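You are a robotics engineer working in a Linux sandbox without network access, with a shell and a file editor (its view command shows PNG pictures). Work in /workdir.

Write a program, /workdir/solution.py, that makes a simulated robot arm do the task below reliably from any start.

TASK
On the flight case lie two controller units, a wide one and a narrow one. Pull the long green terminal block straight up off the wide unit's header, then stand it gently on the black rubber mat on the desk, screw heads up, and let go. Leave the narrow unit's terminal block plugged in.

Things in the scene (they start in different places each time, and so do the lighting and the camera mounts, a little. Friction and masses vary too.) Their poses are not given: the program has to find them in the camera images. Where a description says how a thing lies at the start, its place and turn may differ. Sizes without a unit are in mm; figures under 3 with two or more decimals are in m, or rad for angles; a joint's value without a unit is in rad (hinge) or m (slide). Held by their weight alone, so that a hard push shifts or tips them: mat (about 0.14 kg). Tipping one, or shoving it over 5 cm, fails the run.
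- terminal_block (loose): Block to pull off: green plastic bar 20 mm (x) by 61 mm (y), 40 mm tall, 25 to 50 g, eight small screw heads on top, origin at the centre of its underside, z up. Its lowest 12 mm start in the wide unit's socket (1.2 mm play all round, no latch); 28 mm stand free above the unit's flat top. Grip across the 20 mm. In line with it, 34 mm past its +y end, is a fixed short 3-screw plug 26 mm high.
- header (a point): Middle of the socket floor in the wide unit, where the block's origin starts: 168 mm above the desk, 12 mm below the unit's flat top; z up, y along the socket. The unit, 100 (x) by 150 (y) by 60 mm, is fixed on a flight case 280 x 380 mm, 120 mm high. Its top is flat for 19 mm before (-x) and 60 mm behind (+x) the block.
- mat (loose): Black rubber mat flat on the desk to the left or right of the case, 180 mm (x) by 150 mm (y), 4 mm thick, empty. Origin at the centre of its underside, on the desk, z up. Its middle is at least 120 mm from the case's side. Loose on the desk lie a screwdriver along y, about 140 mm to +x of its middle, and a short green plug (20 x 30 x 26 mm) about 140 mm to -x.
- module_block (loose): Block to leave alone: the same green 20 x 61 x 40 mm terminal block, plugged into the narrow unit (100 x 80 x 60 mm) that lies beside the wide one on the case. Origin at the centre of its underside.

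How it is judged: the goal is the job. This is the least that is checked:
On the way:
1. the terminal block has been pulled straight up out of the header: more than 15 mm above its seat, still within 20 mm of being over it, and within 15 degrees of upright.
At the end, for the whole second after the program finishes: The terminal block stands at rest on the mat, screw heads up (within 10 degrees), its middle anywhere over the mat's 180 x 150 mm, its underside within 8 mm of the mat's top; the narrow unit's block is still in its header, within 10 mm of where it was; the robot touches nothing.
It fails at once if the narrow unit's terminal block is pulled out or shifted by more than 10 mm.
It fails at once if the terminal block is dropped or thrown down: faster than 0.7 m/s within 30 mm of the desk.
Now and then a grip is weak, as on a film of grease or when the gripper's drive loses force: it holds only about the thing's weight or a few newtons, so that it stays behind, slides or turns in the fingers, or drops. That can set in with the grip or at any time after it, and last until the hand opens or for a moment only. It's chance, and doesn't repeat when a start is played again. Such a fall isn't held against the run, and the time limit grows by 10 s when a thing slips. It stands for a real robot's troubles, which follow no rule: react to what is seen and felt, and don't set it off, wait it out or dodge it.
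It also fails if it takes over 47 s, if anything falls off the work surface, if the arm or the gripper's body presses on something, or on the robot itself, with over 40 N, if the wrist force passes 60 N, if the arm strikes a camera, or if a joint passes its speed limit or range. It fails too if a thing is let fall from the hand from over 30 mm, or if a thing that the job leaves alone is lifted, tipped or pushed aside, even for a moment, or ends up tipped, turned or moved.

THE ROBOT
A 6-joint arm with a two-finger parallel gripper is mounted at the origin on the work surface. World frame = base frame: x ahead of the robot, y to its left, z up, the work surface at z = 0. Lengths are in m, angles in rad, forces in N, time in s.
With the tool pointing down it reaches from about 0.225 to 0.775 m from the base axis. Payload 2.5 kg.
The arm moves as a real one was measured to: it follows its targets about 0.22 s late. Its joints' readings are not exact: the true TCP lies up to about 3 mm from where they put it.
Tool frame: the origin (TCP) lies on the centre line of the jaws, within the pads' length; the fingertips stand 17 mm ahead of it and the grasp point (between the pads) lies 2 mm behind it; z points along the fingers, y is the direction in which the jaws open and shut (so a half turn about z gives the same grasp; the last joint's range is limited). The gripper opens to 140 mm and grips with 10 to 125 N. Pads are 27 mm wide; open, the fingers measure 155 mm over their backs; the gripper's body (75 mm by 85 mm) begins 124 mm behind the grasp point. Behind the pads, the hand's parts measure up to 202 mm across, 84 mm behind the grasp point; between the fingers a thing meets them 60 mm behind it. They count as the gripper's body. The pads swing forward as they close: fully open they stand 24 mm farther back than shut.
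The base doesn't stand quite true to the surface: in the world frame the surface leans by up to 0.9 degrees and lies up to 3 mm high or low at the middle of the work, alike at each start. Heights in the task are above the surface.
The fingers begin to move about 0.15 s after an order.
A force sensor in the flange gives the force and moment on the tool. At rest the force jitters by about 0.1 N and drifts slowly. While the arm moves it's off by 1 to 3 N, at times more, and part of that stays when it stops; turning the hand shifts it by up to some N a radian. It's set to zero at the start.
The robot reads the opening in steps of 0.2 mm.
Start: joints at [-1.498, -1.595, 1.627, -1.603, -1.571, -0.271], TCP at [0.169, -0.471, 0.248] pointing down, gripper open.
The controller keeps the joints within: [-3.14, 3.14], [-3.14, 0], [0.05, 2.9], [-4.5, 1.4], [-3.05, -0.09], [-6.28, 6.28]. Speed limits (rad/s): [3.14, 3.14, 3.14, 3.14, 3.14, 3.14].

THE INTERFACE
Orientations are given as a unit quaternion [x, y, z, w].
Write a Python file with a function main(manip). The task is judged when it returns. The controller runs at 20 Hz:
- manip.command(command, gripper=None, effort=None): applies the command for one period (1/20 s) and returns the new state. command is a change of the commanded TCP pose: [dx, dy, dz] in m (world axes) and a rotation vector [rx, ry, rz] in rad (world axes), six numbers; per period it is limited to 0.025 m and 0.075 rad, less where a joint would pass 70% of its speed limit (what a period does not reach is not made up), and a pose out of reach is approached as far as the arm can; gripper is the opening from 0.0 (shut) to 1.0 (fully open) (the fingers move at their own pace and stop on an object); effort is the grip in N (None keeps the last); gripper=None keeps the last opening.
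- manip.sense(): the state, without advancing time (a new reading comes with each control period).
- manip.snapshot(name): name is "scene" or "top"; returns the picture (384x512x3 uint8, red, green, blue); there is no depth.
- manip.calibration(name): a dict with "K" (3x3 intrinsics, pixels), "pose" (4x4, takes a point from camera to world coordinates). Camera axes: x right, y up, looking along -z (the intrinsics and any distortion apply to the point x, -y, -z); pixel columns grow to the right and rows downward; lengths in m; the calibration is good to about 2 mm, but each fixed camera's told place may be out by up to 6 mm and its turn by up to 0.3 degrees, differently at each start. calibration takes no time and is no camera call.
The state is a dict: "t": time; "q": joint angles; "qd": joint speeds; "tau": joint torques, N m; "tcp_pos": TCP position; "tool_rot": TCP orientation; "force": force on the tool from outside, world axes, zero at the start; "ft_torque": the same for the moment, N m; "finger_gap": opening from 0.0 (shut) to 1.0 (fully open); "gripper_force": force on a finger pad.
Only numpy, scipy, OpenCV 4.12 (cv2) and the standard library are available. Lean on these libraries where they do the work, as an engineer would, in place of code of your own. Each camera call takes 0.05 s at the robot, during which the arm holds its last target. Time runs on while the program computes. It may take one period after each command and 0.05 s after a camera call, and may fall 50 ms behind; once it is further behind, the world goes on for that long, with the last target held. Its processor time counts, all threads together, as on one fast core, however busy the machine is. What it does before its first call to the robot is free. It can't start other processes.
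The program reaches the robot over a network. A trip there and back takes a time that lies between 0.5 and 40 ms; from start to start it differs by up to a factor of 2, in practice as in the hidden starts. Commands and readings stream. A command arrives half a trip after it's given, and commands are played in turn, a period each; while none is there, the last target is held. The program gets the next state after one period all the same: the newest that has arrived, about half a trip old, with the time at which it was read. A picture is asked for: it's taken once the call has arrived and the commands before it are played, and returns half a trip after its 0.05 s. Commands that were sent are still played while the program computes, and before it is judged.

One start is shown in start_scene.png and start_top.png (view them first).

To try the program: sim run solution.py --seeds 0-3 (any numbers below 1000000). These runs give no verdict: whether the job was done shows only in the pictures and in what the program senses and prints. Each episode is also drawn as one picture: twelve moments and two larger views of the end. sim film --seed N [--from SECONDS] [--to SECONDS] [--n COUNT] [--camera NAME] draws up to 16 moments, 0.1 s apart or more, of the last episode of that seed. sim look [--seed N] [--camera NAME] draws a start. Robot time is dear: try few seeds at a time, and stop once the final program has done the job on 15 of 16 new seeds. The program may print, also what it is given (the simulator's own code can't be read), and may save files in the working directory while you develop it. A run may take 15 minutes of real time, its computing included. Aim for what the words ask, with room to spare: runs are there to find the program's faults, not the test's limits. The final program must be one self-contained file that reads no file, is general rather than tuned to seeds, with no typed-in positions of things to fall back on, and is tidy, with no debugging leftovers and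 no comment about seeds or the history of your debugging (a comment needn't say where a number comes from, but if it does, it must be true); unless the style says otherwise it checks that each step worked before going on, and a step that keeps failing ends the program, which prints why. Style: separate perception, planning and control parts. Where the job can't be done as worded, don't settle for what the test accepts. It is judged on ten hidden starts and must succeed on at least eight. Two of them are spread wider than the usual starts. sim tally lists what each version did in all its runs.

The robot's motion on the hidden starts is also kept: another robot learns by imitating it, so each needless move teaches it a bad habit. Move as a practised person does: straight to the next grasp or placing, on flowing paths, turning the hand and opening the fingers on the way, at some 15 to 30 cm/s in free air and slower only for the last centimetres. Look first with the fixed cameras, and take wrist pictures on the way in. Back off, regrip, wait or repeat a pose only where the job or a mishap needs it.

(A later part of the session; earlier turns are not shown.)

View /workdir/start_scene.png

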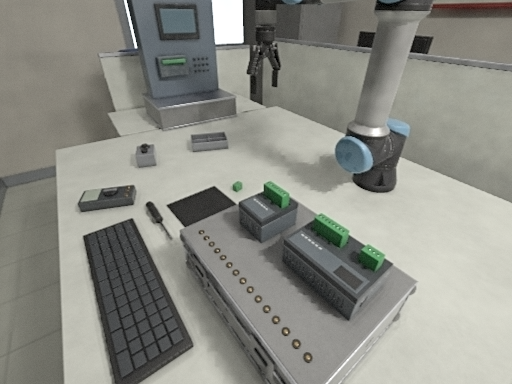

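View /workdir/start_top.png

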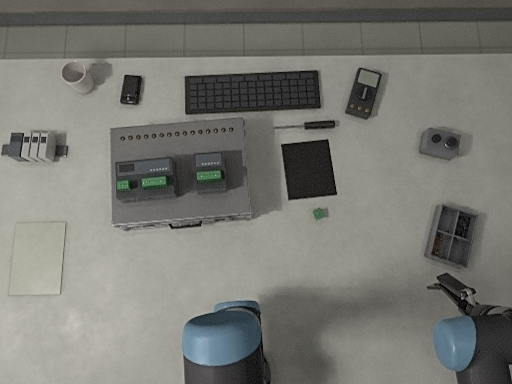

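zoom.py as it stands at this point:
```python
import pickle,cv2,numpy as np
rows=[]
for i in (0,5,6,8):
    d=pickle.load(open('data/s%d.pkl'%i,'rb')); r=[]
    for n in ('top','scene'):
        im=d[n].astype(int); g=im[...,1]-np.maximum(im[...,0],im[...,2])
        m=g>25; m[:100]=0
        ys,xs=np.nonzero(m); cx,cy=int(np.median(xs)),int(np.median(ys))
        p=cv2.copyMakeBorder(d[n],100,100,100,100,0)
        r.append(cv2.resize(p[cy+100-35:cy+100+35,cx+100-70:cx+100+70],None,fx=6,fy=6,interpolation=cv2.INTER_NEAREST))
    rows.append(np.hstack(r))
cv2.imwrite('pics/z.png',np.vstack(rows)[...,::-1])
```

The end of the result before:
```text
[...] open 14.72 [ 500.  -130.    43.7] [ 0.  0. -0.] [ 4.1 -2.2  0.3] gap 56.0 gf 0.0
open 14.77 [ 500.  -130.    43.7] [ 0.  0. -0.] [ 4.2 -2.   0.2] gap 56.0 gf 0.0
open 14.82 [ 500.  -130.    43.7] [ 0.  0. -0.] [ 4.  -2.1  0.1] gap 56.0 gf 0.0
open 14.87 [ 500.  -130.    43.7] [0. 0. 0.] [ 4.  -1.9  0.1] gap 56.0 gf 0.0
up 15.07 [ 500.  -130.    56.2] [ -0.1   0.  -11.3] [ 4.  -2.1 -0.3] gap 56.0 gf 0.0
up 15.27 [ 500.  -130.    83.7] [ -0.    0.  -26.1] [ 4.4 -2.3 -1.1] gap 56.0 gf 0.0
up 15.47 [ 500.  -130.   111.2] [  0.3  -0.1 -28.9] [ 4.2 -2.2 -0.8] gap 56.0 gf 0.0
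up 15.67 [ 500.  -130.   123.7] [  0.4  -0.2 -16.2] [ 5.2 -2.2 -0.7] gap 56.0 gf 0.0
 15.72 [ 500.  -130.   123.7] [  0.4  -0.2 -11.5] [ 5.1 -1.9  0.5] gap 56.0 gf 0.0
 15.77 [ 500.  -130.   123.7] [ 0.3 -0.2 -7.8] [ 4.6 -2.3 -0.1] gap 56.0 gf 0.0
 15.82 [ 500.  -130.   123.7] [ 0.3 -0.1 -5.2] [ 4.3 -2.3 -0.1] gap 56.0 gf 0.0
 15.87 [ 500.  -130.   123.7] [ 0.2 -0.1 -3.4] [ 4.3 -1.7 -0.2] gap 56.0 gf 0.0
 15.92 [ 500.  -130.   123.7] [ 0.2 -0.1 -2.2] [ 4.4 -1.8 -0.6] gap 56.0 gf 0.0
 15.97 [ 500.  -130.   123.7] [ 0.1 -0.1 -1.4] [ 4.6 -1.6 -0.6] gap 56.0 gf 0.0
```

```bash
cd /workdir; cat > fk.py <<'E'
import numpy as np,pickle
from scipy.spatial.transform import Rotation as Ro
np.set_printoptions(precision=4,suppress=True,linewidth=200)
L,im=pickle.load(open('data/exp1.pkl','rb'))
D=[.1625,0,0,.1333,.0997,.0996];A=[0,-.425,-.3922,0,0,0];AL=[np.pi/2,0,0,np.pi/2,-np.pi/2,0]
def fk(q):
    T=np.eye(4)
    for t,d,a,al in zip(q,D,A,AL):
        c,s,ca,sa=np.cos(t),np.sin(t),np.cos(al),np.sin(al)
        T=T@np.array([[c,-s*ca,s*sa,a*c],[s,c*ca,-c*sa,a*s],[0,sa,ca,d],[0,0,0,1]])
    return T
for k in (0,40,80,250):
    s=L[k][3]; T=np.diag([-1,-1,1,1])@fk(s['q']); M=np.eye(4);M[:3,:3]=Ro.from_quat(s['tool_rot']).as_matrix();M[:3,3]=s['tcp_pos']
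    print(s['q']);print((np.linalg.inv(T)@M)[:3])
E
python3 fk.py
cat > exp2.py <<'E'
import numpy as np
from scipy.spatial.transform import Rotation as Ro
def main(m):
    s=m.sense(); P=s['tcp_pos'].copy()
    def step(p,g=0.):
        nonlocal P,s
        s=m.command(np.r_[p-P,0,0,0],g,40); P=p.copy()
    def go(p,T,g=0.):
        p0=P.copy(); n=int(T*20)
        for k in range(1,n+1):
            u=k/n;u=u*u*(3-2*u); step(p0+(p-p0)*u,g)
    for x,y,g in ((.3,-.33,0),(.6,-.33,0),(.6,-.33,.4),(.33,-.1,0),(.24,.15,0),(.22,.4,0)):
        go(np.array([x,y,.07]),1.5,g); go(np.array([x,y,.026]),.6,g); go(P,.3,g); f0=s['force'][2]
        for k in range(70):
            step(P-[0,0,.0004],g)
            if s['force'][2]-f0>3: break
        print(x,y,g,round(s['tcp_pos'][2]*1e3,1)); step(s['tcp_pos']+[0,0,.002],g); go(np.array([x,y,.07]),.5,g)
E
sim run exp2.py --seeds 0-0
```

```text
[-1.4983 -1.5945  1.6272 -1.6035 -1.5708 -0.2713]
[[ 0.      1.      0.     -0.0006]
 [-1.      0.     -0.     -0.0003]
 [-0.     -0.      1.      0.2268]]
[-0.5413 -1.9199  1.84   -1.4911 -1.5708  1.0629]
[[ 0.      1.     -0.     -0.0004]
 [-1.      0.     -0.      0.0006]
 [-0.      0.      1.      0.2268]]
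[ 0.0259 -1.6265  1.7479 -1.6919 -1.5708  1.8218]
[[ 0.      1.     -0.      0.0001]
 [-1.      0.      0.      0.0007]
 [ 0.      0.      1.      0.2267]]
[-0.5167 -1.4209  1.9645 -2.1144 -1.5708  1.2792]
[[ 0.      1.     -0.     -0.0003]
 [-1.      0.     -0.      0.0006]
 [-0.      0.      1.      0.2267]]
seed 0: ran (25.9 s)
  peaks (forces smoothed over 0.04 s; joint_speed as a share of its limit): {'wrist_N': 39.63, 'joint_speed': 0.29}
  printed:
    0.3 -0.33 0 19.9
    0.6 -0.33 0 21.1
    0.6 -0.33 0.4 18.7
    0.33 -0.1 0 18.9
    0.24 0.15 0 17.4
    0.22 0.4 0 15.8
seed 0 drawn, picture: /workdir/pics/film_16_0.png
1 run
```

```bash
cd /workdir; cat > solution.py <<'E'
"""Pull the terminal block off the wide unit and stand it on the rubber mat.

Perception fits boxes to green outlines in the two fixed cameras. Planning turns a
block pose into a grasp, a placing and smooth paths. Control plays the paths, centres
the grip by feel and sets the block down by feel. A block that slips is found again
and, if it has toppled, turned back upright.
"""
import itertools
from collections import deque
from dataclasses import dataclass, replace

import cv2
import numpy as np
from scipy.optimize import least_squares
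from scipy.spatial.transform import Rotation

# ------------------------------------------------------------------ facts of the job

BLOCK = np.array([0.020, 0.061, 0.040])
PLUG = np.array([0.020, 0.030, 0.026])
WIDE_UNIT = np.array([0.100, 0.150, 0.060])
NARROW_UNIT = np.array([0.100, 0.080, 0.060])
CASE = np.array([0.280, 0.380, 0.120])
MAT = np.array([0.180, 0.150, 0.004])
UNIT_TOP = 0.180
SOCKET_DEPTH = 0.012
PLUG_OFFSET = BLOCK[1] / 2 + 0.034 + PLUG[1] / 2    # block's middle to the fixed plug's

PERIOD = 0.05
FULL_OPENING = 0.140
FINGERTIP = 0.017           # ahead of the TCP, fingers shut
PAD_WIDTH = 0.027
UP = np.array([0.0, 0.0, 1.0])


class Failure(Exception):
    """The job cannot go on."""


class Mishap(Exception):
    """A step went wrong; look at the scene and try again."""


# -------------------------------------------------------------------------- geometry

def turn(axis, angle):
    return Rotation.from_rotvec(np.asarray(axis) * angle).as_matrix()


def rotation_between(a, b):
    """Rotation vector, in world axes, that takes orientation a to b."""
    return Rotation.from_matrix(b @ a.T).as_rotvec()


def unit(v):
    return v / np.linalg.norm(v)


@dataclass
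class Pose:
    pos: np.ndarray
    rot: np.ndarray

    def moved(self, shift):
        return replace(self, pos=self.pos + shift)


@dataclass
class Box(Pose):
    size: np.ndarray

    CORNERS = np.array(list(itertools.product((-0.5, 0.5), repeat=3)))

    @classmethod
    def resting(cls, xy, floor, rot, size):
        return cls(np.array([xy[0], xy[1], floor + np.abs(rot[2]) @ size / 2]), rot, size)

    @property
    def height(self):
        return np.abs(self.rot[2]) @ self.size

    @property
    def top(self):
        return self.pos[2] + self.height / 2

    def corners(self):
        return self.pos + (self.CORNERS * self.size) @ self.rot.T

    def distance(self, points):
        """Signed distance of points from the box's surface."""
        d = np.abs((points - self.pos) @ self.rot) - self.size / 2
        return np.linalg.norm(np.maximum(d, 0), axis=-1) + np.minimum(d.max(axis=-1), 0)

    def distance_in_plan(self, points):
        return self.distance(np.asarray(points) * [1, 1, 0] + self.pos[2] * UP)


UPRIGHT = np.eye(3)
ON_SIDE = turn([0, 1, 0], np.pi / 2)
ON_END = turn([1, 0, 0], np.pi / 2)


# ------------------------------------------------------------------------ perception

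class Camera:
    def __init__(self, manip, name):
        calibration = manip.calibration(name)
        self.manip, self.name = manip, name
        self.K = np.asarray(calibration["K"])
        pose = np.asarray(calibration["pose"])
        self.rot, self.pos = pose[:3, :3] * [1, -1, -1], pose[:3, 3].copy()

    def shoot(self, frames=1):
        return np.mean([self.manip.snapshot(self.name) for _ in range(frames)], axis=0,
                       dtype=np.float32)

    def project(self, points):
        p = (points - self.pos) @ self.rot @ self.K.T
        return p[..., :2] / p[..., 2:]

    def back_project(self, pixels, z):
        pixels = np.atleast_2d(pixels)
        rays = np.c_[pixels, np.ones(len(pixels))] @ np.linalg.inv(self.K).T @ self.rot.T
        return self.pos + rays * (z - self.pos[2]) / rays[:, 2:]

    def pixel_size(self, point):
        return (point - self.pos) @ self.rot[:, 2] / self.K[0, 0]

    def silhouette(self, box):
        return cv2.convexHull(self.project(box.corners()).astype(np.float32))[:, 0]

    def outside(self, pixels, box):
        """How far, in pixels, each pixel lies outside the box's silhouette."""
        hull = self.silhouette(box).astype(float)
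        edges = np.roll(hull, -1, axis=0) - hull
        normals = edges[:, ::-1] * [1, -1] / (np.hypot(*edges.T)[:, None] + 1e-9)
        return (pixels @ normals.T - (hull * normals).sum(axis=1)).max(axis=1)

    def mask(self, box, shape):
        hull = np.round(self.silhouette(box) * 16).astype(np.int32)
        return cv2.fillConvexPoly(np.zeros(shape, np.uint8), hull, 1, shift=4) > 0

    def footprint(self, pixels, z):
        """Middle, (short, long) sides and the long side's direction of a blob at height z."""
        points = self.back_project(pixels, z)[:, :2]
        a, b, c, _ = cv2.boxPoints(cv2.minAreaRect(points.astype(np.float32))).astype(float)
        short, long = sorted((b - a, c - b), key=np.linalg.norm)
        sides = np.linalg.norm([short, long], axis=1)
        return (a + c) / 2, sides, long / max(sides[1], 1e-9)


def green_mask(image):
    cast = np.median(image[::8, ::8].reshape(-1, 3), axis=0)
    red, green, blue = cv2.split(image * (cast.mean() / cast).astype(np.float32))
    return green - np.maximum(red, blue) > 8 + 0.045 * green


def grow(mask, pixels):
    return cv2.dilate(mask.astype(np.uint8), None, iterations=pixels) > 0


def outlines(mask, min_area=12):
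    found, _ = cv2.findContours(mask.astype(np.uint8), cv2.RETR_EXTERNAL, cv2.CHAIN_APPROX_NONE)
    found = sorted(found, key=cv2.contourArea, reverse=True)
    return [c[:, 0].astype(float) for c in found if cv2.contourArea(c) >= min_area]


def along(direction):
    """The upright orientation whose y axis has this direction in plan."""
    return turn(UP, np.arctan2(-direction[0], direction[1]))


def exposed_part(block):
    """What shows of a block that sits in its socket."""
    return Box(block.pos + UP * SOCKET_DEPTH / 2, block.rot, BLOCK - UP * SOCKET_DEPTH)


def plug_beside(block):
    xy = (block.pos + block.rot[:, 1] * PLUG_OFFSET)[:2]
    return Box.resting(xy, block.top - BLOCK[2] + SOCKET_DEPTH, block.rot, PLUG)


class Scene:
    """What the two fixed cameras tell about the things on the desk."""

    def __init__(self, manip):
        self.top, self.side = self.cameras = Camera(manip, "top"), Camera(manip, "scene")
        self.first = {camera: camera.shoot() for camera in self.cameras}
        greens = {camera: green_mask(image) for camera, image in self.first.items()}
        guess, self.other_block, self.loose_green = self._tell_blocks_apart(greens[self.top])
        self.seat = self._fit_seated_block(guess, greens)
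        self.mat = self._find_mat()
        self.fixed_green = {}
        for camera, green in greens.items():
            target = grow(camera.mask(exposed_part(self.seat), green.shape), 3)
            plug = camera.mask(plug_beside(self.seat), green.shape)
            self.fixed_green[camera] = grow(green & ~target | plug, 1)
        self.units = self._place_units()
        self.case = self._find_case()

    def _tell_blocks_apart(self, green):
        """The block to pull is the long one that has the short plug in line with it."""
        blobs = outlines(green)
        shapes = [self.top.footprint(blob, UNIT_TOP + 0.02) for blob in blobs]
        long = [i for i, (_, sides, _) in enumerate(shapes) if 0.052 < sides[1] < 0.090]
        short = [i for i, (_, sides, _) in enumerate(shapes) if 0.018 < sides[1] <= 0.052]

        def mismatch(pair):
            (middle, _, axis), (plug, _, _) = shapes[pair[0]], shapes[pair[1]]
            return min(np.linalg.norm(middle + s * axis * PLUG_OFFSET - plug) for s in (-1, 1))

        pair = min(itertools.product(long, short), key=mismatch, default=None)
        if pair is None or mismatch(pair) > 0.022:
            raise Failure("no long green block with a short plug in line with it is in view")
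        middle = shapes[pair[0]][0]
        floor = UNIT_TOP - SOCKET_DEPTH
        block = Box.resting(middle, floor, along(shapes[pair[1]][0] - middle), BLOCK)
        others = [shapes[i] for i in long if i != pair[0]]
        if not others:
            raise Failure("the narrow unit's block is not in view")
        xy, _, axis = min(others, key=lambda shape: np.linalg.norm(shape[0] - middle))
        other = Box.resting(xy, floor, along(axis * np.sign(axis @ block.rot[:2, 1])), BLOCK)
        loose = [self.top.footprint(blobs[i], PLUG[2] / 2)[0] for i in short if i != pair[1]]
        return block, other, loose

    def _fit_seated_block(self, guess, greens):
        """Fit block and plug in both views, and with them each camera's error of place."""
        def parts(block):
            return exposed_part(block), plug_beside(block)

        def block_at(p):
            return Box(guess.pos + p[:3], turn(UP, p[3]) @ guess.rot, BLOCK)

        def misfit(camera, pixels, block):
            return np.min([camera.outside(pixels, part) for part in parts(block)], axis=0)

        edges = {}
        for camera, green in greens.items():
            reach = 0.008 / camera.pixel_size(guess.pos)
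            pixels = np.vstack([np.empty((0, 2))] + outlines(green))
            pixels = np.vstack([pixels[:0]] + [blob for blob in outlines(green)
                                               if misfit(camera, blob, guess).min() < -1])
            in_frame = np.all((pixels > 0) & (pixels < np.array(green.shape[::-1]) - 1), axis=1)
            pixels = pixels[in_frame & (misfit(camera, pixels, guess) < 3 * reach)]
            if len(pixels) > 20:
                edges[camera] = pixels

        def residuals(p):
            block, terms = block_at(p), [p[2:3] / 0.003]
            for (camera, pixels), (*shift, blur) in zip(edges.items(), p[4:].reshape(-1, 4)):
                doubt = np.hypot(0.003, 0.0025 * np.linalg.norm(guess.pos - camera.pos))
                d = misfit(camera, pixels, block.moved(-np.array(shift))) - blur
                terms += [d / (1 + d * d) ** 0.25, np.array(shift) / doubt, [blur / 0.3]]
            return np.concatenate(terms)

        scale = [0.002] * 3 + [0.02] + ([0.002] * 3 + [0.5]) * len(edges)
        p = least_squares(residuals, np.zeros(len(scale)), x_scale=scale, ftol=1e-4,
                          max_nfev=20).x
        for camera, shift in zip(edges, p[4:].reshape(-1, 4)):
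            camera.pos += shift[:3]
        return block_at(p)

    def _find_mat(self):
        """The dark patch that best fills a rectangle of the mat's size."""
        grey = cv2.GaussianBlur(self.first[self.top].mean(axis=2), (3, 3), 0)
        best, best_error = None, 0.05
        for share in (0.3, 0.4, 0.5, 0.6):
            dark = (grey < share * np.median(grey)).astype(np.uint8)
            dark = cv2.morphologyEx(dark, cv2.MORPH_OPEN, np.ones((11, 11), np.uint8))
            for blob in outlines(dark, 1000):
                middle, sides, axis = self.top.footprint(blob, MAT[2])
                flat = self.top.back_project(blob, MAT[2])[:, :2].astype(np.float32)
                fill = cv2.contourArea(flat) / sides.prod()
                error = np.abs(sides - MAT[1::-1]).sum() + 0.1 * (1 - fill)
                mat = Box.resting(middle, 0, turn(UP, np.arctan(axis[1] / (axis[0] + 1e-9))), MAT)
                beside_case = np.linalg.norm(middle - self.seat.pos[:2]) > 0.13
                if error < best_error and beside_case:
                    best, best_error = mat, error
        if best is None:
            raise Failure("the mat is not in view")
        return best

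    def _place_units(self):
        behind = 0.020
        wide = self.seat.pos + self.seat.rot @ [behind, 0.032, 0]
        narrow = self.other_block.pos + self.other_block.rot[:, 0] * behind
        return [Box.resting(wide, CASE[2], self.seat.rot, WIDE_UNIT),
                Box.resting(narrow, CASE[2], self.other_block.rot, NARROW_UNIT)]

    def _find_case(self):
        """The rectangle of the lid's size, around the units, with the strongest edges."""
        cell, cells = 0.004, 71
        grey = np.log(self.first[self.top].mean(axis=2) + 10)
        middle = np.mean([u.pos for u in self.units], axis=0) * [1, 1, 0] + CASE[2] * UP
        grid = (np.mgrid[-cells:cells + 1, -cells:cells + 1, 0:1][..., 0] * cell).transpose(1, 2, 0)
        shifts = np.arange(-12, 13)
        halves = np.round(CASE[:2] / 2 / cell).astype(int)
        found = []
        for yaw in np.radians(np.arange(-12, 12.1, 1.5)):
            rot = turn(UP, yaw) @ self.seat.rot
            pixels = self.top.project(middle + grid @ rot.T).astype(np.float32)
            plan = cv2.remap(grey, pixels, None, cv2.INTER_LINEAR, borderMode=cv2.BORDER_REPLICATE)
            score, offset = 0.0, np.zeros(3)
            for axis in (0, 1):
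                span = np.arange(cells - halves[1 - axis], cells + halves[1 - axis])
                step = np.minimum(np.abs(np.gradient(plan, axis=axis)), 0.1)
                edge = step.take(span, axis=1 - axis).mean(axis=1 - axis)
                pairs = edge[cells + shifts - halves[axis]] * edge[cells + shifts + halves[axis]]
                score += pairs.max()
                offset[axis] = shifts[pairs.argmax()] * cell
            found.append((score, Box.resting(middle + rot @ offset, 0, rot, CASE)))
        return max(found, key=lambda item: item[0])[1]

    def obstacles(self):
        """Boxes that hand and arm must keep out of."""
        screwdriver = Box.resting(self.mat.pos + [0.14, 0, 0], 0, UPRIGHT, np.array([0.07, 0.24, 0.03]))
        plugs = [Box.resting(xy, 0, UPRIGHT, np.array([0.04, 0.04, 0.03])) for xy in self.loose_green]
        camera = Box(self.side.pos, UPRIGHT, np.full(3, 0.14))
        return [self.case, *self.units, self.other_block, plug_beside(self.seat), self.mat,
                screwdriver, *plugs, camera]

    def _block_pixels(self, camera, image):
        """Green that does not belong to one of the things that stay where they are."""
        mask = (green_mask(image) & ~self.fixed_green[camera]).astype(np.uint8)
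        return cv2.morphologyEx(mask, cv2.MORPH_OPEN, np.ones((3, 3), np.uint8)) > 0

    def compare(self, box):
        """Side view against a box: how far green sticks out of it, and the share it fills."""
        mask = self._block_pixels(self.side, self.side.shoot())
        expected = self.side.mask(box, mask.shape) & ~self.fixed_green[self.side]
        size = self.side.pixel_size(box.pos)
        beyond = [self.side.outside(blob, box) * size for blob in outlines(mask)]
        excess = max([d.max() for d in beyond if d.min() < 0.1], default=0.0)
        return excess, (mask & expected).sum() / max(expected.sum(), 1)

    def still_seated(self):
        excess, filled = self.compare(exposed_part(self.seat))
        return excess < 0.006 and filled > 0.6

    def locate_block(self):
        """Pose of the loose block and whether its screw side was made out; None if unseen."""
        images = {camera: camera.shoot(frames=3) for camera in self.cameras}
        masks = {camera: self._block_pixels(camera, images[camera]) for camera in self.cameras}
        blobs = outlines(masks[self.top], 30)
        if not blobs:
            return None
        spot = blobs[0].mean(axis=0)
        ray = self.side.project(np.vstack([self.top.back_project(spot, z)
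                                           for z in np.linspace(0, 0.22, 45)]))
        seen = {self.top: blobs[0]}
        for blob in outlines(masks[self.side]):
            if np.linalg.norm(blob[:, None] - ray, axis=2).min() < 12:
                seen[self.side] = blob
                break
        edges = {}
        for camera, blob in seen.items():
            columns, rows = blob.astype(int).T
            free = blob[~grow(self.fixed_green[camera], 1)[rows, columns]]
            if len(free) > 12:
                edges[camera] = free[::max(1, len(free) // 50)]
        if self.top not in edges:
            return None
        error, block = min((self._fit_loose_block(guess, edges, tilts=False)
                            for guess in self._resting_guesses(blobs[0])), key=lambda fit: fit[0])
        if len(edges) == 2 and error > 0.35:
            leans = [replace(block, rot=turn(axis, angle) @ block.rot) for axis in block.rot.T
                     if abs(axis[2]) < 0.5 for angle in (-0.5, 0.5)]
            lean_error, leaning = min((self._fit_loose_block(guess, edges, tilts=True)
                                       for guess in leans), key=lambda fit: fit[0])
            if lean_error < 0.5 * error:
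                error, block = lean_error, leaning
        expected = self.top.mask(block, masks[self.top].shape) & ~self.fixed_green[self.top]
        if error > 1.5 or (masks[self.top] & expected).sum() < 0.7 * expected.sum():
            return None
        return self._find_screw_side(block, images, masks)

    def _resting_guesses(self, blob):
        floors = [(0.0, None), (MAT[2], self.mat), (CASE[2], self.case)]
        floors += [(UNIT_TOP, unit_) for unit_ in self.units]
        for floor, support in floors:
            xy, _, axis = self.top.footprint(blob, floor + 0.015)
            point = np.r_[xy, 0]
            if support is None:
                if min(box.distance_in_plan(point) for box in (self.mat, self.case)) < 0:
                    continue
            elif support.distance_in_plan(point) > 0.012:
                continue
            for attitude in (UPRIGHT, ON_SIDE, ON_END, turn(UP, np.pi / 2) @ ON_END):
                yield Box.resting(xy, floor, along(axis) @ attitude, BLOCK)

    @staticmethod
    def _fit_loose_block(guess, edges, tilts):
        """Mean squared outline error, in pixels, and the block that gives it."""
        def block_at(p):
            spin = Rotation.from_rotvec([*p[4:6], p[3]] if tilts else UP * p[3])
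            return Box(guess.pos + p[:3], spin.as_matrix() @ guess.rot, BLOCK)

        def residuals(p):
            block = block_at(p)
            d = np.concatenate([camera.outside(pixels, block) for camera, pixels in edges.items()])
            return np.r_[d / (1 + d * d) ** 0.25, p[2] / (0.01 if tilts else 0.0015)]

        scale = [0.003] * 3 + [0.1] * (3 if tilts else 1)
        fit = least_squares(residuals, np.zeros(len(scale)), x_scale=scale, ftol=1e-3, max_nfev=15)
        return np.mean(fit.fun ** 2), block_at(fit.x)

    def _find_screw_side(self, block, images, masks):
        """Turn the block's z axis to the face that shows screw heads."""
        flipped = replace(block, rot=block.rot * [-1, 1, -1])
        evidence = sum(self._screw_evidence(camera, images[camera], masks[camera], block)
                       - self._screw_evidence(camera, images[camera], masks[camera], flipped)
                       for camera in self.cameras)
        if abs(evidence) < 0.3:
            return (block if block.rot[2, 2] >= 0 else flipped), False
        return (block if evidence > 0 else flipped), True

    @staticmethod
    def _screw_evidence(camera, image, mask, block):
        """From -1 (the block's top face looks plain) to 1 (it shows a row of screw heads)."""
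        return 0.0


# -------------------------------------------------------------------------- planning

FREE_SPEED = 0.28           # m/s
TURN_SPEED = 1.1            # rad/s
ACCELERATION = 0.7          # m/s^2
TOUCH_SPEED = 0.008         # m/s
TOUCH_BAND = 0.006          # doubt about the height at which the block meets the mat
JAW_ROOM = 0.032            # opening beyond the block's width
RETREAT = 0.08

JOINT_RANGE = np.array([[-3.14, 3.14], [-3.14, 0], [0.05, 2.9], [-4.5, 1.4], [-3.05, -0.09]])
SHOULDER, UPPER_ARM, FOREARM, WRIST_1, WRIST_2 = 0.1625, 0.425, 0.3922, 0.1333, 0.0997
WRIST_TO_TCP = 0.3264


@dataclass
class Transfer:
    """One pick and one placing."""
    pick: Pose
    place: Pose
    width: float
    result: Box


def pad_setback(opening):
    return 0.024 * (opening / FULL_OPENING) ** 2.4


def arm_points(tool):
    """Points along forearm and wrist for a tool pose; None if it is out of comfortable reach."""
    forward = tool.rot[:, 2]
    wrist = tool.pos - WRIST_TO_TCP * forward
    radius = np.hypot(*wrist[:2])
    if radius < 0.22:
        return None
    pan = np.arctan2(wrist[1], wrist[0]) - np.arcsin(WRIST_1 / radius)
    out = np.array([np.cos(pan), np.sin(pan), 0])
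    left = np.cross(UP, out)
    if abs(forward @ left) > 0.85:
        return None
    wrist_2 = wrist - WRIST_2 * unit(np.cross(forward, left))
    wrist_1 = wrist_2 - WRIST_1 * left
    reach = wrist_1 - SHOULDER * UP
    span = np.linalg.norm(reach)
    if not 0.2 < span < UPPER_ARM + FOREARM - 0.015:
        return None
    bend = np.arccos((UPPER_ARM ** 2 + span ** 2 - FOREARM ** 2) / (2 * UPPER_ARM * span))
    pitch = np.arctan2(reach[2], reach @ out) + bend
    elbow = SHOULDER * UP + UPPER_ARM * (np.cos(pitch) * out + np.sin(pitch) * UP)
    return np.vstack([np.linspace(elbow, wrist_1, 6), np.linspace(wrist_2, wrist, 2),
                      (wrist_1 + wrist_2) / 2, wrist + 0.06 * forward])


def hand_points(tool, opening):
    """Points on the outside of fingers, linkage and body."""
    tip = FINGERTIP - pad_setback(opening)
    pads = opening / 2 + 0.0075
    knuckles = 0.064 + 0.037 * opening / FULL_OPENING
    sections = [(tip, PAD_WIDTH / 2, pads), (tip - 0.015, PAD_WIDTH / 2, pads),
                (tip - 0.035, PAD_WIDTH / 2, pads + 0.004), (tip - 0.060, 0.018, pads + 0.022),
                (-0.086, 0.020, knuckles), (-0.126, 0.038, knuckles),
                (-0.170, 0.038, 0.045), (-0.220, 0.045, 0.045)]
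    local = [(sx * x, sy * y, z) for z, x, y in sections for sx in (-1, 0, 1) for sy in (-1, 1)]
    local += [(sx * x, 0, z) for z, x, _ in sections[4:] for sx in (-1, 1)]
    return tool.pos + np.array(local) @ tool.rot.T


def clearance(tool, opening, obstacles):
    """Least distance of hand and arm from desk and obstacles; negative if out of reach."""
    arm = arm_points(tool)
    if arm is None:
        return -1.0
    hand = hand_points(tool, opening)
    points = np.vstack([arm, hand])
    behind_pads = (hand - tool.pos) @ tool.rot[:, 2] < -0.04
    padding = np.r_[np.full(len(arm), 0.075), 0.008 * behind_pads]
    distance = np.min([points[:, 2]] + [box.distance(points) for box in obstacles], axis=0)
    return (distance - padding).min()


def tool_frame(jaw, forward):
    return np.column_stack([np.cross(jaw, forward), jaw, forward])


def carried(pick, block, result):
    """The tool pose that puts a block gripped at pick where result is."""
    motion = result.rot @ block.rot.T
    return Pose(result.pos + motion @ (pick.pos - block.pos), motion @ pick.rot)


def plan_pull(block, mat, hand):
    """Grip the seated block from above and carry it, unturned, to the middle of the mat."""
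    frames = [tool_frame(side * block.rot[:, 0], -UP) for side in (-1, 1)]
    rot = min(frames, key=lambda r: np.linalg.norm(rotation_between(hand.rot, r)))
    fingertips_below_top = 0.018
    pick = Pose(block.pos + UP * (BLOCK[2] / 2 - fingertips_below_top + FINGERTIP), rot)
    result = Box.resting(mat.pos, mat.top, block.rot, BLOCK)
    return Transfer(pick, carried(pick, block, result), BLOCK[0], result)


def grasps(block, obstacles):
    """(pose, width) of each way to grip a loose block, as deep as there is room for."""
    for axis in (0, 1, 2):
        jaw, width = block.rot[:, axis], BLOCK[axis]
        if abs(jaw[2]) > 0.7:
            continue
        down = unit(jaw * jaw[2] - UP)
        for tilt in np.radians([0, 20, -20, 45, -45]):
            forward = turn(jaw, tilt) @ down
            extent = np.abs(forward @ block.rot) @ BLOCK / 2
            for overlap in np.arange(min(extent + 0.006, 0.024), 0.0105, -0.002):
                behind = extent - overlap + FINGERTIP - pad_setback(width)
                pick = Pose(block.pos - forward * behind, tool_frame(jaw, forward))
                if min(clearance(pick, opening, obstacles)
                       for opening in (width, width + JAW_ROOM)) > 0.004:
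                    yield pick, width
                    yield Pose(pick.pos, tool_frame(-jaw, forward)), width
                    break


def transfers(block, attitude, mat, hand, obstacles):
    """The ways to bring a loose block to an attitude on the mat, least turning first."""
    options = []
    results = [Box.resting(mat.pos, mat.top, turn(UP, yaw) @ attitude, BLOCK)
               for yaw in np.arctan2(-block.rot[0, 1], block.rot[1, 1]) + np.arange(12) * np.pi / 6]
    for pick, width in grasps(block, obstacles):
        reach_cost = np.linalg.norm(rotation_between(hand.rot, pick.rot))
        for result in results:
            place = carried(pick, block, result)
            if place.rot[2, 2] < -0.65:
                slant = 2 + pick.rot[2, 2] + place.rot[2, 2]
                cost = (reach_cost + np.linalg.norm(rotation_between(pick.rot, place.rot))
                        + 10 * slant + 10 * width)
                options.append((cost, Transfer(pick, place, width, result)))
    for _, transfer in sorted(options, key=lambda option: option[0]):
        opening = transfer.width + JAW_ROOM
        if min(clearance(transfer.place, o, obstacles) for o in (transfer.width, opening)) < 0.003:
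            continue
        legs = ((hand, transfer.pick), (transfer.pick, transfer.place))
        if all(clearance(pose, opening, obstacles) > 0
               for leg in legs for pose in route(*leg, obstacles)[::4]):
            yield transfer


def plan_rescue(block, mat, hand, obstacles):
    """The next transfer towards standing a fallen block on the mat.

    If no single one does it, the block is first laid on the mat so that the next one can.
    """
    def direct(block_, hand_):
        return next(transfers(block_, UPRIGHT, mat, hand_, obstacles), None)

    transfer = direct(block, hand)
    if transfer:
        return transfer
    fallback = None
    for attitude in (ON_SIDE, ON_SIDE.T, ON_END, ON_END.T, turn([0, 1, 0], np.pi)):
        for transfer in itertools.islice(transfers(block, attitude, mat, hand, obstacles), 6):
            if direct(transfer.result, transfer.place.moved(UP * RETREAT)):
                return transfer
            fallback = fallback or transfer
    if fallback is None:
        raise Failure("the block lies where the hand cannot get at it")
    return fallback


def lookout(hand, height):
    """A pose near the hand's from which the arm hides the place below it from neither camera."""
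    bearing = max(np.arctan2(hand.pos[1], hand.pos[0]) - 0.6, -1.45)
    jaw = unit(hand.rot[:, 1] * [1, 1, 0])
    return Pose(np.array([0.36 * np.cos(bearing), 0.36 * np.sin(bearing), height]),
                tool_frame(jaw, -UP))


def rounded(corners, straight=0.025, widest=0.13):
    """Closely spaced points on a polyline with rounded corners and straight ends."""
    lengths = np.linalg.norm(np.diff(corners, axis=0), axis=1)
    room = lengths / 2
    for end in (0, -1):
        room[end] = max(lengths[end] - straight, 0.2 * lengths[end])
    room = np.minimum(room, widest)
    t = np.linspace(0, 1, 60)[:, None]
    points = [corners[0]]
    for i in range(1, len(corners) - 1):
        before = corners[i] + unit(corners[i - 1] - corners[i]) * room[i - 1]
        after = corners[i] + unit(corners[i + 1] - corners[i]) * room[i]
        points.extend((1 - t) ** 2 * before + 2 * t * (1 - t) * corners[i] + t ** 2 * after)
    points = np.array(points + [corners[-1]])
    arc = np.r_[0, np.cumsum(np.linalg.norm(np.diff(points, axis=0), axis=1))]
    even = np.linspace(0, arc[-1], max(int(arc[-1] / 0.001), 4))
    return np.column_stack([np.interp(even, arc, column) for column in points.T]), even


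def timed_path(corners, first_rot, last_rot, first_speed=0.05, last_speed=0.04, creep=0.0):
    """One pose per period along the corners, turning in between the straight ends.

    The last creep metres are covered at last_speed.
    """
    corners = np.array([p for i, p in enumerate(corners)
                        if i == 0 or np.linalg.norm(p - corners[i - 1]) > 1e-4])
    if len(corners) < 2:
        return [Pose(corners[0], last_rot)]
    points, arc = rounded(corners, straight=0.025)
    step, total = arc[1], arc[-1]
    spin = rotation_between(first_rot, last_rot)
    begin, end = min(0.025, total / 4), total - min(0.04 + creep, total / 3)
    u = np.clip((arc - begin) / (end - begin), 0, 1)
    share = u * u * (3 - 2 * u)
    bending = np.linalg.norm(np.gradient(np.gradient(points, step, axis=0), step, axis=0), axis=1)
    speed = np.min([np.full(len(arc), FREE_SPEED),
                    first_speed + 4.0 * arc,
                    last_speed + 4.0 * np.maximum(total - creep - arc, 0),
                    np.sqrt(1.5 * ACCELERATION / (bending + 1e-9)),
                    TURN_SPEED / (np.gradient(share, step) * np.linalg.norm(spin) + 1e-9)], axis=0)
    for order in (range(1, len(arc)), range(len(arc) - 2, -1, -1)):
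        for i in order:
            speed[i] = min(speed[i], np.sqrt(speed[i - order.step] ** 2 + 2 * ACCELERATION * step))
    clock = np.r_[0, np.cumsum(2 * step / (speed[1:] + speed[:-1]))]
    ticks = np.linspace(0, clock[-1], int(np.ceil(clock[-1] / PERIOD)) + 1)[1:]
    positions = np.column_stack([np.interp(ticks, clock, column) for column in points.T])
    spins = Rotation.from_rotvec(np.interp(ticks, clock, share)[:, None] * spin).as_matrix()
    return [Pose(pos, rot @ first_rot) for pos, rot in zip(positions, spins)]


def travel_height(start, goal, obstacles):
    """TCP height at which the hand, with a block in it, clears what lies between two places."""
    line = np.linspace(start.pos, goal.pos, 30)
    tops = [box.top for box in obstacles
            if box.top < 0.3 and box.distance_in_plan(line).min() < 0.09]
    return max(tops, default=0.0) + 0.065


def route(start, goal, obstacles, **pace):
    """Up, across and straight down onto the goal."""
    height = max(travel_height(start, goal, obstacles), goal.pos[2] + 0.065)
    corners = [start.pos, np.r_[goal.pos[:2], height], goal.pos]
    if start.pos[2] < height - 0.035:
        corners.insert(1, np.r_[start.pos[:2], height])
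    return timed_path(corners, start.rot, goal.rot, **pace)


def straight_up(start, rise):
    return timed_path([start.pos, start.pos + UP * rise], start.rot, start.rot)


# --------------------------------------------------------------------------- control

GRIP_FORCE = 12.0
TOUCH_FORCE = 3.5
BUMP_FORCE = 12.0
SIDE_STIFFNESS = 7000.0     # N/m, of the fingers against a seated block


class Arm:
    def __init__(self, manip):
        self.manip = manip
        self.state = manip.sense()
        self.target = self.pose
        self.forces = deque([self.force], maxlen=12)

    @property
    def pose(self):
        return Pose(np.array(self.state["tcp_pos"]),
                    Rotation.from_quat(self.state["tool_rot"]).as_matrix())

    @property
    def force(self):
        return np.array(self.state["force"])

    @property
    def gap(self):
        return self.state["finger_gap"] * FULL_OPENING

    def force_zero(self):
        """The sensor's present offset."""
        return np.median(self.forces, axis=0)

    def step(self, pose=None, opening=None):
        pose = pose or self.target
        shift, spin = pose.pos - self.target.pos, rotation_between(self.target.rot, pose.rot)
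        shift *= min(1, 0.024 / (np.linalg.norm(shift) + 1e-12))
        spin *= min(1, 0.072 / (np.linalg.norm(spin) + 1e-12))
        gripper = None if opening is None else float(np.clip(opening / FULL_OPENING, 0, 1))
        self.state = self.manip.command(np.r_[shift, spin], gripper, GRIP_FORCE)
        self.target = Pose(self.target.pos + shift, turn(spin, 1) @ self.target.rot)
        self.forces.append(self.force)

    def settle(self):
        for _ in range(12):
            if np.linalg.norm(self.pose.pos - self.target.pos) < 0.002:
                return
            self.step()

    def recoil(self, path_so_far):
        """Take back the lead of the target over the arm, and a little more."""
        here = self.pose.pos
        nearest = np.argmin([np.linalg.norm(pose.pos - here) for pose in path_so_far])
        back = path_so_far[max(nearest - 1, 0)].moved(UP * 0.003)
        for _ in range(6):
            self.step(back)

    def check_hold(self, width):
        if self.gap < width - 0.008:
            raise Mishap("the block slipped out of the fingers")

    def follow(self, path, opening=None, holding=None):
        done = [self.target]
        for pose in path:
            self.step(pose, opening)
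            done.append(pose)
            if holding:
                self.check_hold(holding)
            if np.linalg.norm(self.force - self.force_zero()) > BUMP_FORCE:
                self.recoil(done)
                raise Mishap("the hand bumped into something")

    def grip(self, width):
        """Close on the block, giving way sideways until both pads bear on it equally."""
        jaw, start, zero = self.target.rot[:, 1], self.target, self.force_zero()
        opening, shift, steady = self.gap, 0.0, 0
        for _ in range(50):
            opening = max(opening - 0.005, 0.0)
            self.step(start.moved(jaw * shift), opening)
            push = (self.force - zero) @ jaw
            if abs(push) > 3.0:
                slack = np.clip((self.gap - width) / 2, 0, 0.015) + 0.0005
                here = (self.pose.pos - start.pos) @ jaw
                centred = here + push / SIDE_STIFFNESS + np.sign(push) * slack
                shift += np.clip(centred - shift, -0.002, 0.002)
            self.check_hold(width)
            clamped = self.gap < width + 0.003 and self.state["gripper_force"] > 0.3 * GRIP_FORCE
            steady = steady + 1 if clamped and abs(push) < 4.0 else 0
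            if steady == 2:
                self.step(opening=0.0)
                return
        if self.gap > width + 0.004:
            raise Mishap("the fingers did not close on the block")

    def set_down(self, path, width, expected):
        """Carry the block along a path that ends below the mat; the height of touchdown."""
        last = next(i for i in range(len(path) - 1, -1, -1)
                    if path[i].pos[2] > expected.pos[2] + 0.02)
        self.follow(path[:last], holding=width)
        zero = self.force_zero()
        for pose in path[last:] + path[-1:] * 4:
            self.step(pose)
            if (self.force - zero)[2] > TOUCH_FORCE:
                self.step(Pose(self.pose.pos + UP * 0.0002, self.target.rot))
                return self.pose.pos[2]
            self.check_hold(width)
        return None

    def release(self, opening):
        for _ in range(20):
            self.step(opening=opening)
            if self.gap > opening - 0.02:
                return
        raise Failure("the fingers do not open")


# --------------------------------------------------------------------------- the job

MAX_TRANSFERS = 6


class Job:
    def __init__(self, manip):
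        self.scene = Scene(manip)
        self.arm = Arm(manip)
        self.obstacles = self.scene.obstacles()
        self.trim = np.zeros(3)     # where things are felt to be, less where they are seen

    def run(self):
        block, screws_known = self.scene.seat, True
        for _ in range(MAX_TRANSFERS):
            seated = block is self.scene.seat
            if seated:
                transfer = plan_pull(block, self.scene.mat, self.arm.target)
            else:
                transfer = plan_rescue(block, self.scene.mat, self.arm.target, self.obstacles)
            try:
                as_planned = self.carry_out(transfer, seated)
            except Mishap as mishap:
                print(f"{self.arm.state['t']:.1f} s: {mishap}")
                self.let_go(transfer)
                if seated and self.scene.still_seated():
                    continue
            else:
                if as_planned and screws_known:
                    block = transfer.result
                    if self.stands_on_mat(block):
                        return
                    continue
            block, screws_known = self.search()
            if self.stands_on_mat(block):
                return
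        raise Failure(f"the block is not standing on the mat after {MAX_TRANSFERS} tries")

    def carry_out(self, transfer, seated):
        """Pick, place and back away; whether the block ended up as planned."""
        arm, opening = self.arm, transfer.width + JAW_ROOM
        pick, place = transfer.pick.moved(self.trim), transfer.place.moved(self.trim)
        pace = {} if seated else {"last_speed": 0.015, "creep": 0.004}
        arm.follow(route(arm.target, pick, self.obstacles, **pace), opening)
        arm.grip(transfer.width)
        if seated:
            self.trim = arm.target.pos - transfer.pick.pos
            place = transfer.place.moved(self.trim)
        overshoot = TOUCH_BAND + 0.002
        path = route(arm.target, place.moved(-UP * overshoot), self.obstacles,
                     last_speed=TOUCH_SPEED, creep=overshoot + TOUCH_BAND)
        touchdown = arm.set_down(path, transfer.width, place)
        arm.release(opening)
        arm.follow(straight_up(arm.target, RETREAT))
        felt = touchdown is not None and abs(touchdown - place.pos[2]) < overshoot
        excess, filled = self.scene.compare(transfer.result)
        return excess < 0.010 and (felt or filled > 0.6)

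    def let_go(self, transfer):
        """After a mishap: open the hand and raise it clear of the block's last place."""
        arm = self.arm
        arm.release(transfer.width + JAW_ROOM)
        for pose in (transfer.pick, transfer.place):
            offset = arm.target.pos - pose.pos
            if np.hypot(*offset[:2]) < 0.05 and offset[2] < 0.05:
                arm.follow(straight_up(arm.target, 0.06 - offset[2]))
                break
        arm.settle()

    def search(self):
        """Find the loose block, moving the arm out of the cameras' way if need be."""
        arm = self.arm
        for _ in range(3):
            found = self.scene.locate_block()
            if found:
                return found
            goal = lookout(arm.target, arm.target.pos[2])
            height = max(travel_height(arm.target, goal, self.obstacles), arm.target.pos[2])
            goal = lookout(arm.target, height)
            corners = [arm.target.pos, np.r_[arm.target.pos[:2], height], goal.pos]
            arm.follow(timed_path(corners, arm.target.rot, goal.rot))
        raise Failure("the block is nowhere to be seen")

    def stands_on_mat(self, block):
        mat = self.scene.mat
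        return (block.rot[2, 2] > 0.985 and mat.distance_in_plan(block.pos) < -0.0019
                and np.all(np.abs((block.pos - mat.pos) @ mat.rot)[:2] < MAT[:2] / 2 - 0.02)
                and block.pos[2] < mat.top + BLOCK[2])


def main(manip):
    try:
        Job(manip).run()
        print("done: the block stands on the mat")
    except (Failure, Mishap) as reason:
        print(f"stopped: {reason}")
E
cat > off.py <<'E'
import pickle,sys,time,cv2,numpy as np, solution as S
np.set_printoptions(precision=1,suppress=True,linewidth=200)
class M:
    def __init__(s,d): s.d=d
    def snapshot(s,n): return s.d[n]
    def calibration(s,n): return s.d['c'+n]
    def sense(s): return s.d['s']
def draw(im,cam,b,col,k=1):
    cv2.polylines(im,[((cam.silhouette(b)+.5)*k*16-8).astype(np.int32)],True,col,1,cv2.LINE_AA,4)
if __name__=='__main__':
  T=[]
  for i in range(12):
    d=pickle.load(open('data/s%d.pkl'%i,'rb')); t=time.process_time(); sc=S.Scene(M(d)); t=time.process_time()-t
    a=S.Arm(M(d)); tr=S.plan_pull(sc.seat,sc.mat,a.target); ob=sc.obstacles()
    p1=S.route(a.target,tr.pick,ob); p2=S.route(tr.pick,tr.place,ob)
    print(i,'%.2f'%t,sc.seat.pos*1e3,np.degrees(np.arctan2(sc.seat.rot[1,0],sc.seat.rot[0,0])).round(1),sc.mat.pos*1e3,[(c.pos-d['c'+c.name]['pose'][:3,3])*1e3 for c in sc.cameras],len(p1),len(p2),[round(1e3*min(S.clearance(p,.052,ob) for p in pp)) for pp in (p1,p2)],sc.compare(S.exposed_part(sc.seat)))
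    im=d['top'].copy()
    for b in ob[:-1]+[sc.seat]: draw(im,sc.top,S.Box(b.pos+[0,0,b.size[2]/2],b.rot,b.size*[1,1,1e-3]),(255,255,0))
    T.append(im[40:300])
  cv2.imwrite('pics/z.png',np.vstack([np.hstack(T[k*3:k*3+3]) for k in range(4)])[...,::-1])
  L,_=pickle.load(open('data/exp1.pkl','rb')); s=L[250][3]; print(S.arm_points(S.Pose(s['tcp_pos'],S.Rotation.from_quat(s['tool_rot']).as_matrix()))*1e3)
E
OMP_NUM_THREADS=1 python3 off.py
```

View /workdir/pics/z.png

```text
0 0.08 [460.2 145.3 191.1] -12.8 [ 511.4 -128.4    2. ] [array([-0.9, -0.4, -0.1]), array([ 5.6,  0.5, -3.2])] 63 47 [15, 18] (np.float64(0.0004840861810962853), np.float64(0.7761806981519507))
1 0.05 [ 519.3 -100.6  188. ] 7.9 [589.3 308.8   2. ] [array([0., 0., 0.]), array([-0.2,  0.2,  0.1])] 51 57 [12, 15] (np.float64(0.0023037820521743953), np.float64(0.913946587537092))
2 0.06 [526.6 283.2 188.9] -8.0 [ 557.5 -178.3    2. ] [array([-1.2,  1.3,  0. ]), array([ 1.9, -1.5, -2. ])] 74 60 [13, 16] (np.float64(0.003119781342089025), np.float64(0.9277238403451996))
3 0.06 [ 406.  -232.8  186.6] -3.3 [455.2 292.    2. ] [array([-1.4,  0.9,  0.4]), array([ 1.8, -0.2,  0.7])] 38 65 [11, 14] (np.float64(0.00465154379850231), np.float64(0.9484536082474226))
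4 0.07 [464.9 176.4 185. ] -5.4 [ 434.7 -315.     2. ] [array([-3.2, -0.8, -0.7]), array([-0.1,  1.5, -3.7])] 65 63 [9, 12] (np.float64(-0.0016886982807771003), np.float64(0.5814814814814815))
5 0.05 [ 409.  -350.4  188.2] -3.0 [520.8 212.6   2. ] [array([0., 0., 0.]), array([-0.2,  1. , -0.4])] 33 68 [12, 15] (np.float64(0.0023139800682925663), np.float64(0.831081081081081))
6 0.08 [524.6 334.2 185.4] -0.9 [ 594.7 -127.2    2. ] [array([-0. ,  1.3, -2. ]), array([-3.4, -0.7, -0.5])] 77 61 [10, 12] (np.float64(0.00047952608865751316), np.float64(0.5864661654135338))
7 0.07 [ 409.7 -397.6  188.3] -7.6 [477.4 134.6   2. ] [array([-0.3,  1.4, -0.9]), array([ 2.6, -1.6, -0.6])] 32 66 [13, 15] (np.float64(0.001005162940134876), np.float64(0.8070175438596491))
8 0.07 [573.1 118.  188.7] 8.5 [ 615.5 -228.9    2. ] [array([-1.1, -0.6, -0.2]), array([ 2.9, -0.3, -0.6])] 65 52 [13, 16] (np.float64(0.0006926501239900597), np.float64(0.24745762711864408))
9 0.07 [ 514.6 -239.8  187.7] 1.2 [559.   82.6   2. ] [array([-0.7,  0.6, -0.2]), array([ 9.2, -1.4,  0.9])] 44 51 [12, 15] (np.float64(0.004692240177332226), np.float64(0.8865979381443299))
10 0.07 [536.9 243.6 188.8] -9.3 [ 504.5 -245.3    2. ] [array([-1.8,  1.1, -1.4]), array([ 1. , -3.8,  0.1])] 72 62 [13, 16] (np.float64(4.122279263352984e-05), np.float64(0.7481481481481481))
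11 0.07 [524.2 354.1 186.3] -4.1 [ 530.7 -101.2    2. ] [array([ 0.8, -1. ,  0.1]), array([-2.1,  0.8,  1.9])] 78 60 [10, 13] (np.float64(0.0009144378417269803), np.float64(0.8528))
[[  55.4  -31.4  582.7]
 [ 113.8  -64.5  542.2]
 [ 172.3  -97.6  501.6]
 [ 230.7 -130.7  461.1]
 [ 289.1 -163.8  420.5]
 [ 347.6 -196.9  380. ]
 [ 413.3  -80.9  380. ]
 [ 500.  -130.   380. ]
 [ 380.4 -138.9  380. ]
 [ 500.  -130.   320. ]]
```

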